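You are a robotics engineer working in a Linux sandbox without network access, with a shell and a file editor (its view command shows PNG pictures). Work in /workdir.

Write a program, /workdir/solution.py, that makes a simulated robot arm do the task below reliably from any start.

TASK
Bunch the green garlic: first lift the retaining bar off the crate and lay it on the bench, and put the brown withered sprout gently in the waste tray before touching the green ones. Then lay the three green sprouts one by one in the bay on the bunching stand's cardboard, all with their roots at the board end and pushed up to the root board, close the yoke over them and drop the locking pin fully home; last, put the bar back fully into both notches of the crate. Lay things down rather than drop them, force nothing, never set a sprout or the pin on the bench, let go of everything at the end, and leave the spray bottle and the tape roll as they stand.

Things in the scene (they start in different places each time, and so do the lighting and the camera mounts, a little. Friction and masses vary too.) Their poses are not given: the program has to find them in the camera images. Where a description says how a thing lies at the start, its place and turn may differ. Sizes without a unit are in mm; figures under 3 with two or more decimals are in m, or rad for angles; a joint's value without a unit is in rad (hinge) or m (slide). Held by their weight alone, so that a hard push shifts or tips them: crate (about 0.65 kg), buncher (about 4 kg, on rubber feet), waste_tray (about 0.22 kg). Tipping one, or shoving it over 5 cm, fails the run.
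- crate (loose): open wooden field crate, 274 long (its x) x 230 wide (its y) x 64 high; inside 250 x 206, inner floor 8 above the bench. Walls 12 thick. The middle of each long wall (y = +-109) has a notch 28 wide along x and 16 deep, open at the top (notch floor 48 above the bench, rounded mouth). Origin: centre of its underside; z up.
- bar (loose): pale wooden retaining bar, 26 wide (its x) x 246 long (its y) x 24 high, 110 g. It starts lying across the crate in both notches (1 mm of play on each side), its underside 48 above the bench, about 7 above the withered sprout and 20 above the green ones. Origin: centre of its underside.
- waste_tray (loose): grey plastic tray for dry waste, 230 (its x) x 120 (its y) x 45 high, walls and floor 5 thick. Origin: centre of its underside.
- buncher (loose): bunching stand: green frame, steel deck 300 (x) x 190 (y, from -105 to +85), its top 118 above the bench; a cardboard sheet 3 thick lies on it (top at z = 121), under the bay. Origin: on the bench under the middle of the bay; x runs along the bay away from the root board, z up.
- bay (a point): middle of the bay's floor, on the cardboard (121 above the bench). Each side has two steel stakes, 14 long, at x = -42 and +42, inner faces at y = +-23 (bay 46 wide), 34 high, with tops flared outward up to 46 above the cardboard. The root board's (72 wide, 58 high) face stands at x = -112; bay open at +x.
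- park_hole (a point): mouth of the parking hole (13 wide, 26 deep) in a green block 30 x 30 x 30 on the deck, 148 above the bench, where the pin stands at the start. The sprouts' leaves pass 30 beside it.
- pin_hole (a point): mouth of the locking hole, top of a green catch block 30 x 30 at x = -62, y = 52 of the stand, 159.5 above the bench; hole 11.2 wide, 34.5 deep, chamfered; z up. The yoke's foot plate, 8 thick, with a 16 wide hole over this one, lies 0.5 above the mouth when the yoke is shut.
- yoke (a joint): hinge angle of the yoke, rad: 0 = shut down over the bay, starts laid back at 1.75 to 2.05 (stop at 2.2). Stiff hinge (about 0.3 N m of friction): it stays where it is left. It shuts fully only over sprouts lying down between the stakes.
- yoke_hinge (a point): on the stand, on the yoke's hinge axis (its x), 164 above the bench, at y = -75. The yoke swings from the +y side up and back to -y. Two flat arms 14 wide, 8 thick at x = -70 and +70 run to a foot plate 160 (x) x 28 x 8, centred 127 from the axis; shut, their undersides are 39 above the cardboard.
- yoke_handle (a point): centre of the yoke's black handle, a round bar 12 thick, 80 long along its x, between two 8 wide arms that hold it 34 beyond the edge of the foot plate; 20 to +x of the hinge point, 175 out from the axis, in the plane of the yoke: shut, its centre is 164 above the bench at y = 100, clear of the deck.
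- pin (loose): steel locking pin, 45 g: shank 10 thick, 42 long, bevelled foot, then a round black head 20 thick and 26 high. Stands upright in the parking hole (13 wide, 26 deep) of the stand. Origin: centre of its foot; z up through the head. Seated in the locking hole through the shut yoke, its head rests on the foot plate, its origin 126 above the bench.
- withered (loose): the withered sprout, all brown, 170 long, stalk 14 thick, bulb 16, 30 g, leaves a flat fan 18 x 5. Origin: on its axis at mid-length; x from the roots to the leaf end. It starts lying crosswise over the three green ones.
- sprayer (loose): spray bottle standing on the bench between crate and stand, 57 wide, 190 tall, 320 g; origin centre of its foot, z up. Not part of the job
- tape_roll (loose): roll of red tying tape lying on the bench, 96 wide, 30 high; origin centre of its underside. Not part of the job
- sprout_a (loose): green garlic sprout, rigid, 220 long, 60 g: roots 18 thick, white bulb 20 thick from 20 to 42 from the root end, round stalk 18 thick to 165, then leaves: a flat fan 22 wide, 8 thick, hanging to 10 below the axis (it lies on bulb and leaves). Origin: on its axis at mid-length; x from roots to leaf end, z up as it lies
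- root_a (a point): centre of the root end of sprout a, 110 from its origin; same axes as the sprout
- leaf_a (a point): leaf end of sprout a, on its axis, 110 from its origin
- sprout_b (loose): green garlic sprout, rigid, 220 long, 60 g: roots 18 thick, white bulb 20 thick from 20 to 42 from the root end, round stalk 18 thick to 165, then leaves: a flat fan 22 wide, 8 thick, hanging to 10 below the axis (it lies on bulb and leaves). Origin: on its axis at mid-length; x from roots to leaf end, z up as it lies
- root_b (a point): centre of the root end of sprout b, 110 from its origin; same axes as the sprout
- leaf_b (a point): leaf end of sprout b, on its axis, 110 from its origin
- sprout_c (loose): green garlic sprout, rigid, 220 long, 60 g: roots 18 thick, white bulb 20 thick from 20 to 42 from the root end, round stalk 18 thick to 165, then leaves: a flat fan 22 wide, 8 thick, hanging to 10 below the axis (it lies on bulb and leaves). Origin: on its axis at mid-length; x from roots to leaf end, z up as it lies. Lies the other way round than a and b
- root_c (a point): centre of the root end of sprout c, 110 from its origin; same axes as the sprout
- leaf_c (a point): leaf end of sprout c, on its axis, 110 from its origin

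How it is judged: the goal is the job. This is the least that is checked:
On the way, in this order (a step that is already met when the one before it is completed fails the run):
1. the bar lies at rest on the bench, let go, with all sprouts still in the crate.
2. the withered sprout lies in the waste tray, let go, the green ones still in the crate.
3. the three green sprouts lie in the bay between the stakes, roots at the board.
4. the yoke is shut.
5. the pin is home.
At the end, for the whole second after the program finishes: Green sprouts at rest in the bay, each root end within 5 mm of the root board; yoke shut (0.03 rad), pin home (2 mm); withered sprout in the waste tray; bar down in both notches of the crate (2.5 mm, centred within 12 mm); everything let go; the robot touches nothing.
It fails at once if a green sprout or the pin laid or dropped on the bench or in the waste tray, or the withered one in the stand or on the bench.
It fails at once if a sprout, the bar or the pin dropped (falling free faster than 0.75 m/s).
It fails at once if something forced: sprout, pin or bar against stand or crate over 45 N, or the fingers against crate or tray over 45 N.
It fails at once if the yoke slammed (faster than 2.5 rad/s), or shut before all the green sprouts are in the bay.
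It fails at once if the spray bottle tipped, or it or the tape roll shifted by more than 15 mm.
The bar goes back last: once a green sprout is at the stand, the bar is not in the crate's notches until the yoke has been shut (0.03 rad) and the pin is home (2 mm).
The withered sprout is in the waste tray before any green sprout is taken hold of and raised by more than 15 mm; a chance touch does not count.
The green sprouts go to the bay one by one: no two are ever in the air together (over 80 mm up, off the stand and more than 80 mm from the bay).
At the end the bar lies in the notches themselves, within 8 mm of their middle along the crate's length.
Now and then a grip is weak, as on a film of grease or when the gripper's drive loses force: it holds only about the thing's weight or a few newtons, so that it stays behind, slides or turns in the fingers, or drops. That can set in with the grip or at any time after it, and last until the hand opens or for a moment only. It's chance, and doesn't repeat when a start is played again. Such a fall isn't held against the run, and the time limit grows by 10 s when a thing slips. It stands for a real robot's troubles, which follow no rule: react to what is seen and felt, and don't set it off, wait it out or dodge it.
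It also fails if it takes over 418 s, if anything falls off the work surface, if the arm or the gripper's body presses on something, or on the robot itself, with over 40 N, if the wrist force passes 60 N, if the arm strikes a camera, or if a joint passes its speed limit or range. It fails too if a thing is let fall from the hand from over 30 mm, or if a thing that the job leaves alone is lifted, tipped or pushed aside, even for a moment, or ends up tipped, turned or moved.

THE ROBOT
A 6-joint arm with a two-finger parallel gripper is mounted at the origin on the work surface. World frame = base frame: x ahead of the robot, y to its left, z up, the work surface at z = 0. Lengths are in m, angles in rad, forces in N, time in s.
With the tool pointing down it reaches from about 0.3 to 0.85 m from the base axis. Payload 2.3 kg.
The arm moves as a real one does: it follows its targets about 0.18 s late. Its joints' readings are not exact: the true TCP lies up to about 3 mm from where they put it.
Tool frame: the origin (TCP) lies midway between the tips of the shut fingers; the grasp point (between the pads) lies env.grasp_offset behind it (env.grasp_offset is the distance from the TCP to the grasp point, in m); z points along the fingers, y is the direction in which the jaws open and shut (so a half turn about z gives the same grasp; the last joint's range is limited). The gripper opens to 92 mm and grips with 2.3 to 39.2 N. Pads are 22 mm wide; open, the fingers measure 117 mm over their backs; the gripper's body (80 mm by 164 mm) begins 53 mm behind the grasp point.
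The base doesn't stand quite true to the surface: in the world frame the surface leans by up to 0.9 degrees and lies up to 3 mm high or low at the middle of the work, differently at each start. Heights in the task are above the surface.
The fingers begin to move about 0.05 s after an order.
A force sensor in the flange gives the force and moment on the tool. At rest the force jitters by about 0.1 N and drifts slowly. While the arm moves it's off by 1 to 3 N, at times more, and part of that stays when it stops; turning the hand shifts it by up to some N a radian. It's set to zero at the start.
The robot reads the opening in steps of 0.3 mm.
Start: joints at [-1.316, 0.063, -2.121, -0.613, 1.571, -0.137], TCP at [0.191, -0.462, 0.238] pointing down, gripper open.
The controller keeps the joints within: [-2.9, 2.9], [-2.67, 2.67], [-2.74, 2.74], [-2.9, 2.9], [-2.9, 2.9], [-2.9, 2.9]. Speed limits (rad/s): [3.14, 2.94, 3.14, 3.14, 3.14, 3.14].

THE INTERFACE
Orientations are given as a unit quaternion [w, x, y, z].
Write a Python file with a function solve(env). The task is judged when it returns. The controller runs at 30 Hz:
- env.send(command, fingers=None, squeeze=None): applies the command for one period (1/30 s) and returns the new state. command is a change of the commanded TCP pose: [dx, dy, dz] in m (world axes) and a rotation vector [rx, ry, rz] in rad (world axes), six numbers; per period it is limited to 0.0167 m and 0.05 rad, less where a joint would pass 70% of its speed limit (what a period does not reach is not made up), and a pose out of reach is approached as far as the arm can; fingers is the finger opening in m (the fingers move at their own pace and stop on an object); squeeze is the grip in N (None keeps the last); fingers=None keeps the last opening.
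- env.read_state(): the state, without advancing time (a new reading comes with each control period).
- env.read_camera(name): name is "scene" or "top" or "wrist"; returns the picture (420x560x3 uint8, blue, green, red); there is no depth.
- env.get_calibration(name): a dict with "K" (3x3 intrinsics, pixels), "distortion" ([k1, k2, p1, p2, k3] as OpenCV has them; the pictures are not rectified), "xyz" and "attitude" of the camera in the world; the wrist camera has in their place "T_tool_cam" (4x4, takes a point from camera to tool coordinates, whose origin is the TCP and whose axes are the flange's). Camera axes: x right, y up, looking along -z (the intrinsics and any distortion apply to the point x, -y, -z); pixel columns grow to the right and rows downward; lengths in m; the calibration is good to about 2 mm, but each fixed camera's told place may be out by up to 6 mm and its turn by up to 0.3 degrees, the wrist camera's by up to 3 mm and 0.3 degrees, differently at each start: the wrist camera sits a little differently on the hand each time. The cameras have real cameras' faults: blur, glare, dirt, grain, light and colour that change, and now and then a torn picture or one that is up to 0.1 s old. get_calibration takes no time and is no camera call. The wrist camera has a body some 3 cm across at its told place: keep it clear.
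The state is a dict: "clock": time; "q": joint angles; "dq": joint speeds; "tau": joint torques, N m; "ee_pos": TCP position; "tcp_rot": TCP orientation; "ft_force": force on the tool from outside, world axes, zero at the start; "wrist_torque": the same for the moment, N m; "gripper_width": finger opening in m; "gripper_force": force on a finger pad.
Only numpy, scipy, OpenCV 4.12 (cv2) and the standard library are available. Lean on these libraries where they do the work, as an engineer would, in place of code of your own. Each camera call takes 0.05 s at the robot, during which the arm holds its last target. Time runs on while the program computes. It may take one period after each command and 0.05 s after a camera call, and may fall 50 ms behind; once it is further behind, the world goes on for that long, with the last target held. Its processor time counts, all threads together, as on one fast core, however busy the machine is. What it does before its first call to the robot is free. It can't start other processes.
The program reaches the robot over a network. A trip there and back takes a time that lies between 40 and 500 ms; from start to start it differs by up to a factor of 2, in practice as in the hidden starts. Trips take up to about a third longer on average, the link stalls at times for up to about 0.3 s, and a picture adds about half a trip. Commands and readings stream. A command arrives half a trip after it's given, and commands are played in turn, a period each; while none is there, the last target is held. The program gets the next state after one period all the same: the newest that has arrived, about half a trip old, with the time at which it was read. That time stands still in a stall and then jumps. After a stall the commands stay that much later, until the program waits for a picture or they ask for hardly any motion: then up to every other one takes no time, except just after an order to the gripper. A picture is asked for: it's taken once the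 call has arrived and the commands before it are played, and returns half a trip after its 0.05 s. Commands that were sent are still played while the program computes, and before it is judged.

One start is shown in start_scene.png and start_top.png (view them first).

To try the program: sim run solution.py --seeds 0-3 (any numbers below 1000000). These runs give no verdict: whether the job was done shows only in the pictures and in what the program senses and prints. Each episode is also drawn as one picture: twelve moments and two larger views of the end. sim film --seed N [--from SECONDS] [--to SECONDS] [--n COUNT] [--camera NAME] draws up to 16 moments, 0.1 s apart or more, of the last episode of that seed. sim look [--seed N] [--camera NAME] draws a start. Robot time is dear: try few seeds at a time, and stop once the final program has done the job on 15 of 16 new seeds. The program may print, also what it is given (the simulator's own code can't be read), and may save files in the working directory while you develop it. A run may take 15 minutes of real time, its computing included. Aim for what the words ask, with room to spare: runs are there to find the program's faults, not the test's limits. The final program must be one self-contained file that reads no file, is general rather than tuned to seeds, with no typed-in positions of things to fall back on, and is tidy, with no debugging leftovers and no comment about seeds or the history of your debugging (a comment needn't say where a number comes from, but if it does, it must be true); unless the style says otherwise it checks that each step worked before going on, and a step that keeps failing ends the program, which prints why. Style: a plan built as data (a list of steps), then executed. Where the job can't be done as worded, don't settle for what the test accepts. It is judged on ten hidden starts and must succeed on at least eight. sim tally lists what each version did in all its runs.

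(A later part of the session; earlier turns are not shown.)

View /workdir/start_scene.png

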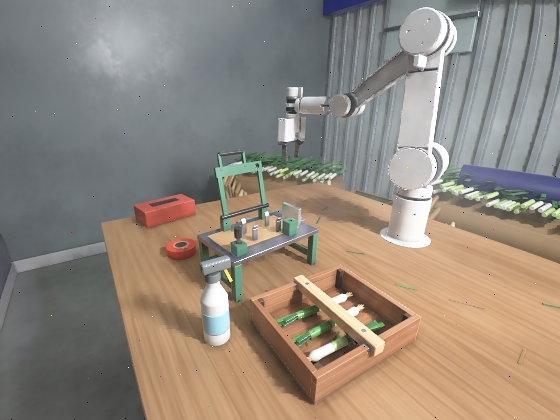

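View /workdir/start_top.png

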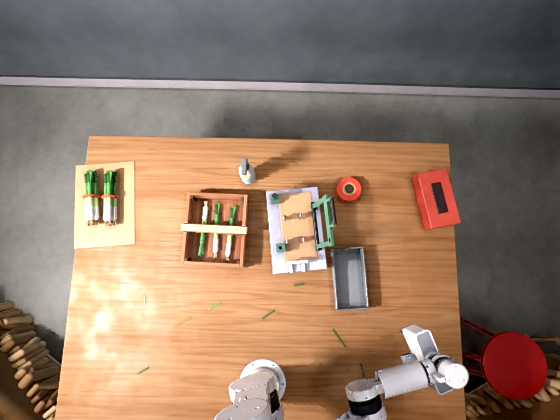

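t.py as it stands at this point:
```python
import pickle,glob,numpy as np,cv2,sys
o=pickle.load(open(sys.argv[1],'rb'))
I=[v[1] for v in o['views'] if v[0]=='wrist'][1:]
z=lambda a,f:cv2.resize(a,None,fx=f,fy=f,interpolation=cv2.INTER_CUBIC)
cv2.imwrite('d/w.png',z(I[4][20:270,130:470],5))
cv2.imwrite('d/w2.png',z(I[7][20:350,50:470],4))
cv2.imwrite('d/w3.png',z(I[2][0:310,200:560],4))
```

```bash
cd /workdir; mkdir -p src; rm vis.py; cat > src/a_geom.py <<'E'
import itertools
from dataclasses import dataclass, field

import cv2
import numpy as np
from scipy import ndimage
from scipy.optimize import least_squares
from scipy.spatial.transform import Rotation

MM = 1e-3
UP = np.array([0.0, 0.0, 1.0])


class Failed(Exception):
    """A step did not work; the message says why."""


# ---------------------------------------------------------------- poses (4x4, metres)

def pose(xyz=(0, 0, 0), rotvec=(0, 0, 0)):
    T = np.eye(4)
    T[:3, :3] = Rotation.from_rotvec(rotvec).as_matrix()
    T[:3, 3] = xyz
    return T


def quat_pose(xyz, quat):
    return pose(xyz, Rotation.from_quat(quat, scalar_first=True).as_rotvec())


def shift(x=0.0, y=0.0, z=0.0):
    """Translation given in mm."""
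    return pose(np.array([x, y, z]) * MM)


def turn(axis, angle):
    return pose(rotvec=angle * np.eye(3)["xyz".index(axis)])


def apply(T, points):
    return np.asarray(points) @ T[:3, :3].T + T[:3, 3]


def local(T, point):
    """A world point in the frame T, in mm."""
    return apply(np.linalg.inv(T), point) / MM


def yaw_of(T):
    return np.arctan2(T[1, 0], T[0, 0])


def wrap(angle):
    return (angle + np.pi) % (2 * np.pi) - np.pi


def unit(v):
    return v / np.maximum(np.linalg.norm(v, axis=-1, keepdims=True), 1e-12)


# ---------------------------------------------------------------- shapes (given in mm)

class Shape:
    """The edges by which a thing is seen, and the boxes that it fills."""

    def __init__(self, spacing=5.0):
        self.spacing = spacing
        self.rows = np.zeros((0, 7))    # point, tangent, radius of a round body (0: sharp edge)
        self.boxes = []                 # (low corner, high corner)

    def line(self, a, b, radius=0.0):
        a, b = np.array(a, float), np.array(b, float)
        count = max(2, round(np.linalg.norm(b - a) / self.spacing))
        points = a + np.outer((np.arange(count) + 0.5) / count, b - a)
        for r in {radius, -radius}:
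            rest = np.tile([*unit(b - a), r * MM], (count, 1))
            self.rows = np.vstack([self.rows, np.c_[points * MM, rest]])
        return self

    def rectangle(self, x, y, z):
        corners = [(x[0], y[0], z), (x[1], y[0], z), (x[1], y[1], z), (x[0], y[1], z)]
        for a, b in zip(corners, corners[1:] + corners[:1]):
            self.line(a, b)
        return self

    def circle(self, centre, radius, count=16):
        angle = np.linspace(0, 2 * np.pi, count, endpoint=False)
        c, s, zero = np.cos(angle), np.sin(angle), np.zeros(count)
        points = (np.array(centre) + radius * np.c_[c, s, zero]) * MM
        self.rows = np.vstack([self.rows, np.c_[points, -s, c, zero, zero]])
        return self

    def solid(self, x, y, z):
        self.boxes.append(tuple(np.array([x, y, z], float).T * MM))
        return self

    def block(self, x, y, z):
        return self.solid(x, y, z).rectangle(x, y, z[1])

    def outline(self, eye):
        """Edge points and tangents as seen from `eye` (in the shape's frame)."""
        points, tangents, radius = self.rows[:, :3], self.rows[:, 3:6], self.rows[:, 6:]
        return points + radius * unit(np.cross(tangents, points - eye)), tangents

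    def hides(self, eye, points, grow=-0.4 * MM):
        """Which points have one of the boxes between them and the eye."""
        hidden = np.zeros(len(points), bool)
        ray = points - eye + 1e-12
        for low, high in self.boxes:
            t = np.stack([(low - grow - eye) / ray, (high + grow - eye) / ray])
            enter, leave = t.min(0).max(1), t.max(0).min(1)
            hidden |= (enter < leave) & (enter < 1) & (leave > 0)
        return hidden

    def distance(self, points):
        """Distance of each point from the nearest box, negative inside one."""
        gaps = np.stack([np.maximum(low - points, points - high) for low, high in self.boxes])
        return (np.linalg.norm(np.maximum(gaps, 0), axis=2) + np.minimum(gaps.max(2), 0)).min(0)


def around(centre, half):
    return centre - half, centre + half

E
cat > src/b_models.py <<'E'

PIN_HOLE = (-62, 52, 159.5)
PARK_HOLE = (120, 56, 148)
HINGE = (0, -75, 164)
HANDLE = (20, 175, 0)
CARDBOARD = 121
BOARD_X = -112


def stand_shape():
    s = Shape()
    s.block((-150, 150), (-105, 85), (108, 118))
    s.block((BOARD_X - 10, BOARD_X), (-36, 36), (118, 179))
    for x, y, z in (PIN_HOLE, PARK_HOLE):
        s.block(around(x, 15), around(y, 15), (118, z))
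    s.circle(PIN_HOLE, 6.5)
    s.line((-80, *HINGE[1:]), (80, *HINGE[1:]), radius=6).solid((-85, 85), (-79, -71), (160, 168))
    for x, y in itertools.product((-42, 42), (-27, 27)):
        s.solid(around(x, 7), around(y, 4), (118, 167))
    for x, y in itertools.product((-138, 138), (-93, 73)):
        s.solid(around(x, 11), around(y, 11), (0, 108))
    return s


def yoke_shape():
    s = Shape()
    for x in (-70, 70):
        s.solid(around(x, 7), (0, 113), (-4, 4))
    s.solid((-80, 80), (113, 141), (-4, 4))
    for z in (-4, 4):
        s.rectangle((-80, 80), (113, 141), z)
        for x in (-77, -63, 63, 77):
            s.line((x, 15, z), (x, 110, z))
    s.line((-15, 175, 0), (55, 175, 0), radius=6).solid((-28, 68), (171, 179), (-4, 4))
    for x in (-24, 64):
        s.solid(around(x, 4), (141, 181), (-4, 4))
    return s


def open_box(length, width, height, wall, floor):
    x, y = length / 2, width / 2
    s = Shape(spacing=7).rectangle((-x, x), (-y, y), height)
    s.rectangle((wall - x, x - wall), (wall - y, y - wall), height)
    s.solid((-x, x), (-y, y), (0, floor))
    for side in (-1, 1):
        s.solid(around(side * (x - wall / 2), wall / 2), (-y, y), (0, height))
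        s.solid((-x, x), around(side * (y - wall / 2), wall / 2), (0, height))
    return s


STAND = stand_shape()
YOKE = yoke_shape()
CRATE = open_box(274, 230, 64, 12, 8)
TRAY = open_box(230, 120, 45, 5, 5)
BAR = Shape().block((-13, 13), (-123, 123), (0, 24))
E
cat > src/c_vision.py <<'E'

# ---------------------------------------------------------------- vision

FLIP = np.diag([1.0, -1.0, -1.0, 1.0])     # camera axes as told <-> OpenCV's


class Camera:
    """Intrinsics, and the pose in the world or (for the wrist camera) on the tool."""

    def __init__(self, calibration):
        self.K, self.distortion = calibration["K"], calibration["distortion"]
        if "T_tool_cam" in calibration:
            self.mount = calibration["T_tool_cam"] @ FLIP
        else:
            self.mount = quat_pose(calibration["xyz"], calibration["attitude"]) @ FLIP


class View:
    """An undistorted picture, with the pose of what carried the camera."""

    def __init__(self, camera, picture, carrier=np.eye(4), opening=None):
        self.camera, self.carrier, self.opening = camera, carrier, opening
        picture = cv2.undistort(picture, camera.K, camera.distortion).astype(np.float32)
        self.image = cv2.GaussianBlur(picture / np.percentile(picture[::4, ::4], 70), (0, 0), 0.7)

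    @property
    def pose(self):
        return self.carrier @ self.camera.mount

    def project(self, points, camera_pose=None):
        T = self.pose if camera_pose is None else camera_pose
        p = (points - T[:3, 3]) @ T[:3, :3] @ self.camera.K.T
        return p[..., :2] / np.maximum(p[..., 2:], 1e-6)

    def sample(self, pixels):
        return cv2.remap(self.image, pixels.astype(np.float32), None, cv2.INTER_LINEAR,
                         borderMode=cv2.BORDER_REPLICATE)

    def sees(self, points, things=()):
        """Which world points are in the picture and hidden neither by the hand nor by things."""
        size = np.array(self.image.shape[1::-1])
        seen = (np.abs(self.project(points) - size / 2) < size / 2 - 6).all(1)
        eye = self.pose[:3, 3]
        for thing in things:
            inverse = np.linalg.inv(thing.pose)
            seen &= ~thing.shape.hides(apply(inverse, eye), apply(inverse, points))
        if self.opening is not None:
            in_tool = apply(np.linalg.inv(self.carrier), points)
            seen &= ~hand_shape(self.opening).hides(self.camera.mount[:3, 3], in_tool, grow=2 * MM)
        return seen

    def flatten(self, plane, half, step):
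        """The picture as it lies on the xy plane of `plane` (x along the columns), and the grid."""
        x, y = np.meshgrid(*(np.arange(-h, h + step / 2, step) for h in half))
        grid = apply(plane, np.dstack([x, y, 0 * x]))
        return self.sample(self.project(grid)), grid


def hand_shape(opening):
    """The gripper in the tool frame, for an opening in m."""
    s = Shape().solid((-40, 40), (-82, 82), (-180, -64.5))
    for side in (-1, 1):
        for thick, wide, z in ((9, 11, (-22, 0)), (18, 12, (-40, -22)), (26, 14, (-64.5, -40))):
            s.solid((-wide, wide), around(side * (opening / MM + thick) / 2, thick / 2), z)
    return s


@dataclass
class Thing:
    shape: Shape
    pose: np.ndarray


def search(view, shape, plane, half, yaws, step):
    """The pose on `plane`, within `half` of its origin, at which a shape's edges match best."""
    bins = 12
    reach = np.linalg.norm(shape.rows[:, :2], axis=1).max() + 12 * MM
    margin = int(reach / step) + 1
    cells = [int(h / step) for h in half]
    rows, columns = 2 * cells[1] + 1, 2 * cells[0] + 1
    heights = np.round(shape.rows[:, 2], 3)
    layers = {}
    for height in np.unique(heights):
        flat, _ = view.flatten(plane @ pose(height * UP), (np.array(cells) + margin) * step, step)
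        gx, gy = (cv2.Sobel(flat, -1, *order, scale=1 / 8) for order in ((1, 0), (0, 1)))
        layers[height] = []
        for angle in np.arange(bins) * np.pi / bins:
            across = np.linalg.norm(gy * np.cos(angle) - gx * np.sin(angle), axis=2)
            along = np.linalg.norm(gx * np.cos(angle) + gy * np.sin(angle), axis=2)
            edge = np.maximum(across - along, 0)
            layers[height].append((edge / (edge + 0.12)).astype(np.float32))
    points, tangents = shape.outline(10 * UP)
    best = (-1.0, None)
    for yaw in yaws:
        offsets = np.round(apply(turn("z", yaw), points) / step).astype(int) + margin
        angles = np.round((np.arctan2(tangents[:, 1], tangents[:, 0]) + yaw) * bins / np.pi)
        total = np.zeros((rows, columns), np.float32)
        for (u, v, _), height, angle in zip(offsets, heights, angles.astype(int) % bins):
            total += layers[height][angle][v:v + rows, u:u + columns]
        _, score, _, (u, v) = cv2.minMaxLoc(total)
        if score > best[0]:
            best = score, plane @ pose(((u - cells[0]) * step, (v - cells[1]) * step, 0), yaw * UP)
    return best[1], best[0] / len(points)


def match_edges(view, thing, others, reach):
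    """Pair a thing's visible edge points with the picture's edges, `reach` pixels to each side."""
    points, tangents = thing.shape.outline(local(thing.pose, view.pose[:3, 3]) * MM)
    seen = view.sees(apply(thing.pose, points), others)
    points, tangents = points[seen], tangents[seen]
    if not len(points):
        return points, np.zeros((0, 2)), np.zeros((0, 2)), np.zeros(0)
    pixels = view.project(apply(thing.pose, points))
    along = unit(view.project(apply(thing.pose, points + MM * tangents)) - pixels)
    normals = along[:, ::-1] * (1, -1)
    offsets = np.arange(-reach - 1, reach + 1.01, 0.5)
    across = pixels[:, None] + offsets[:, None] * normals[:, None]
    profile = np.mean([view.sample(across + k * along[:, None]) for k in (-1.5, 0, 1.5)], axis=0)
    slope = np.linalg.norm(profile[:, 2:] - profile[:, :-2], axis=2)
    left, mid, right = slope[:, :-2], slope[:, 1:-1], slope[:, 2:]
    offsets = offsets[2:-2]
    merit = ((mid >= left) & (mid > right)) * np.sqrt(mid) * np.exp(-0.7 * (offsets / reach) ** 2)
    at = np.arange(len(points)), merit.argmax(1)
    bend = np.minimum(left[at] - 2 * mid[at] + right[at], -1e-9)
    found = offsets[at[1]] + np.clip(0.25 * (left[at] - right[at]) / bend, -0.25, 0.25)
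    weights = (merit[at] > 0) * mid[at] ** 2 / (mid[at] ** 2 + 0.05 ** 2)
    return points, pixels + found[:, None] * normals, normals, weights


def fit(thing, views, freedom, others=(), reaches=(6, 4, 2.5, 2), calibrate=False):
    """Move a thing onto its edges in the views; returns the share of its edges that agree.

    `freedom` is how far it may be out, in its own frame: x, y, z in mm, then three turns in rad.
    With `calibrate`, the camera's mount is fitted along with it.
    """
    scale = np.r_[np.array(freedom[:3]) * MM, freedom[3:], [2 * MM] * 3, [0.004] * 3]
    scale[6:] *= calibrate
    free = scale > 0
    camera, start, mount = views[0].camera, thing.pose, views[0].camera.mount

    def place(x):
        change = np.zeros(12)
        change[free] = x * scale[free]
        thing.pose = start @ pose(change[:3], change[3:6])
        camera.mount = mount @ pose(change[6:9], change[9:])

    def misses(matches):
        return np.concatenate([((view.project(apply(thing.pose, points)) - found) * normals).sum(1)
                               for view, (points, found, normals, _) in zip(views, matches)])

    def residuals(x):
        place(x)
        miss = misses(matches)
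        return np.r_[weights * miss / (1 + (3 * miss / reach) ** 2) ** 0.35, 1.5 * x]

    x = np.zeros(free.sum())
    for reach in reaches:
        matches = [match_edges(view, thing, [thing, *others], reach) for view in views]
        weights = np.concatenate([match[3] for match in matches])
        if len(weights) < 8:
            return 0.0
        x = least_squares(residuals, x, method="lm", max_nfev=8 * (len(x) + 1), ftol=1e-4).x
        place(x)
    return np.mean((np.abs(misses(matches)) < 1.0) & (weights > 0.4))
E
cat > dev.py <<'E'
import pickle,glob,time,sys
exec(''.join(open(f).read() for f in sorted(glob.glob('/workdir/src/[abc]_*.py'))))
def load(f):
    o=pickle.load(open(f,'rb')); cams={n:Camera(c) for n,c in o['cal'].items()}
    V=[View(cams[n],im,quat_pose(s['ee_pos'],s['tcp_rot']),s['gripper_width']) if n=='wrist' else View(cams[n],im) for n,im,s in o['views']]
    return o,cams,V
def draw(v,things,f=2,occl=True):
    im=cv2.resize(np.clip(v.image*170,0,255).astype(np.uint8),None,fx=f,fy=f,interpolation=cv2.INTER_CUBIC)
    for t in things:
        p,_=t.shape.outline(local(t.pose,v.pose[:3,3])*MM); p=apply(t.pose,p)
        if not len(p): continue
        if occl: p=p[v.sees(p,things)]
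        for u in v.project(p): cv2.circle(im,tuple(np.round((u+.5)*f-.5).astype(int)),1,(255,0,0),-1)
    return im
def mosaic(I,n):
    I=list(I)+[I[0]*0]*(-len(I)%n)
    return np.vstack([np.hstack(I[i:i+n]) for i in range(0,len(I),n)])
def show(T): return np.r_[T[:3,3]*1000,Rotation.from_matrix(T[:3,:3]).as_euler('xyz',True)].round(2)
np.set_printoptions(suppress=True,linewidth=150)
E
cat > t.py <<'E'
from dev import *
o,cams,V=load(glob.glob('d/q*')[0]); top=V[1]; W=V[5:14]
th={}
for n,s,ys in (('stand',STAND,np.arange(-np.pi,np.pi,.04)),('crate',CRATE,np.arange(-1.57,1.57,.04)),('tray',TRAY,np.arange(-1.57,1.57,.04))):
    t=time.time(); T,sc=search(top,s,shift(550,0,0),(.25,.45),ys,.004); th[n]=Thing(s,T); print(n,show(T),sc,time.time()-t)
    print(fit(th[n],[top],(10,10,0,0,0,.05),reaches=(3,2)),show(th[n].pose))
st=th['stand']; m0=cams['wrist'].mount
t=time.time()
print(fit(st,W[1:5],(10,10,3,.01,.01,.03),reaches=(9,6,4,2.5,2),calibrate=True),show(st.pose),show(np.linalg.inv(m0)@cams['wrist'].mount),time.time()-t)
print(fit(th['crate'],W[5:9],(10,10,3,.01,.01,.03),reaches=(9,6,4,2.5,2)),show(th['crate'].pose))
print(fit(th['tray'],W[:2],(10,10,3,.01,.01,.03),reaches=(9,6,4,2.5,2)),show(th['tray'].pose))
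cv2.imwrite('d/w.png',mosaic([draw(v,list(th.values())) for v in (W[1],W[4],W[2],W[6])],2))
I=[]
for v,z in ((W[2],121),(W[4],121),(W[2],148),(W[4],148),(W[2],179),(W[4],179)):
    f,_=v.flatten(st.pose@shift(z=z),(.16,.11),.0004); f=np.clip(f*170,0,255).astype(np.uint8)
    for x in range(-160,161,10): 
        for y in range(-110,111,10): cv2.circle(f,(int((x+160)*2.5),int((y+110)*2.5)),2 if x%50==0 and y%50==0 else 1,(0,0,255),-1)
    I.append(f)
cv2.imwrite('d/w2.png',mosaic(I,2))
E
python3 t.py
```

View /workdir/d/w.png

View /workdir/d/w2.png

```text
stand [ 522.   -104.      0.      0.      0.      3.35] 0.612776981310898 0.7217602729797363
0.9269662921348315 [ 522.93 -103.48    0.      0.      0.      2.99]
crate [526.   228.     0.     0.     0.    -7.45] 0.47621405385706544 0.2206859588623047
0.9343065693430657 [526.19 227.28   0.     0.     0.    -6.98]
tray [458.   232.     0.     0.     0.    81.93] 0.6047674749315399 0.1519327163696289
0.8350515463917526 [457.2  233.28   0.     0.     0.    82.2 ]
0.7512315270935961 [ 523.65 -101.26    2.57    1.61   -0.12    3.05] [ 0.28 -0.62  1.02  0.24 -0.   -0.02] 0.08662629127502441
0.6700507614213198 [525.81 225.53   3.36   0.61  -0.3   -6.82]
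0.0 [457.2  233.28   0.     0.     0.    82.2 ]
```

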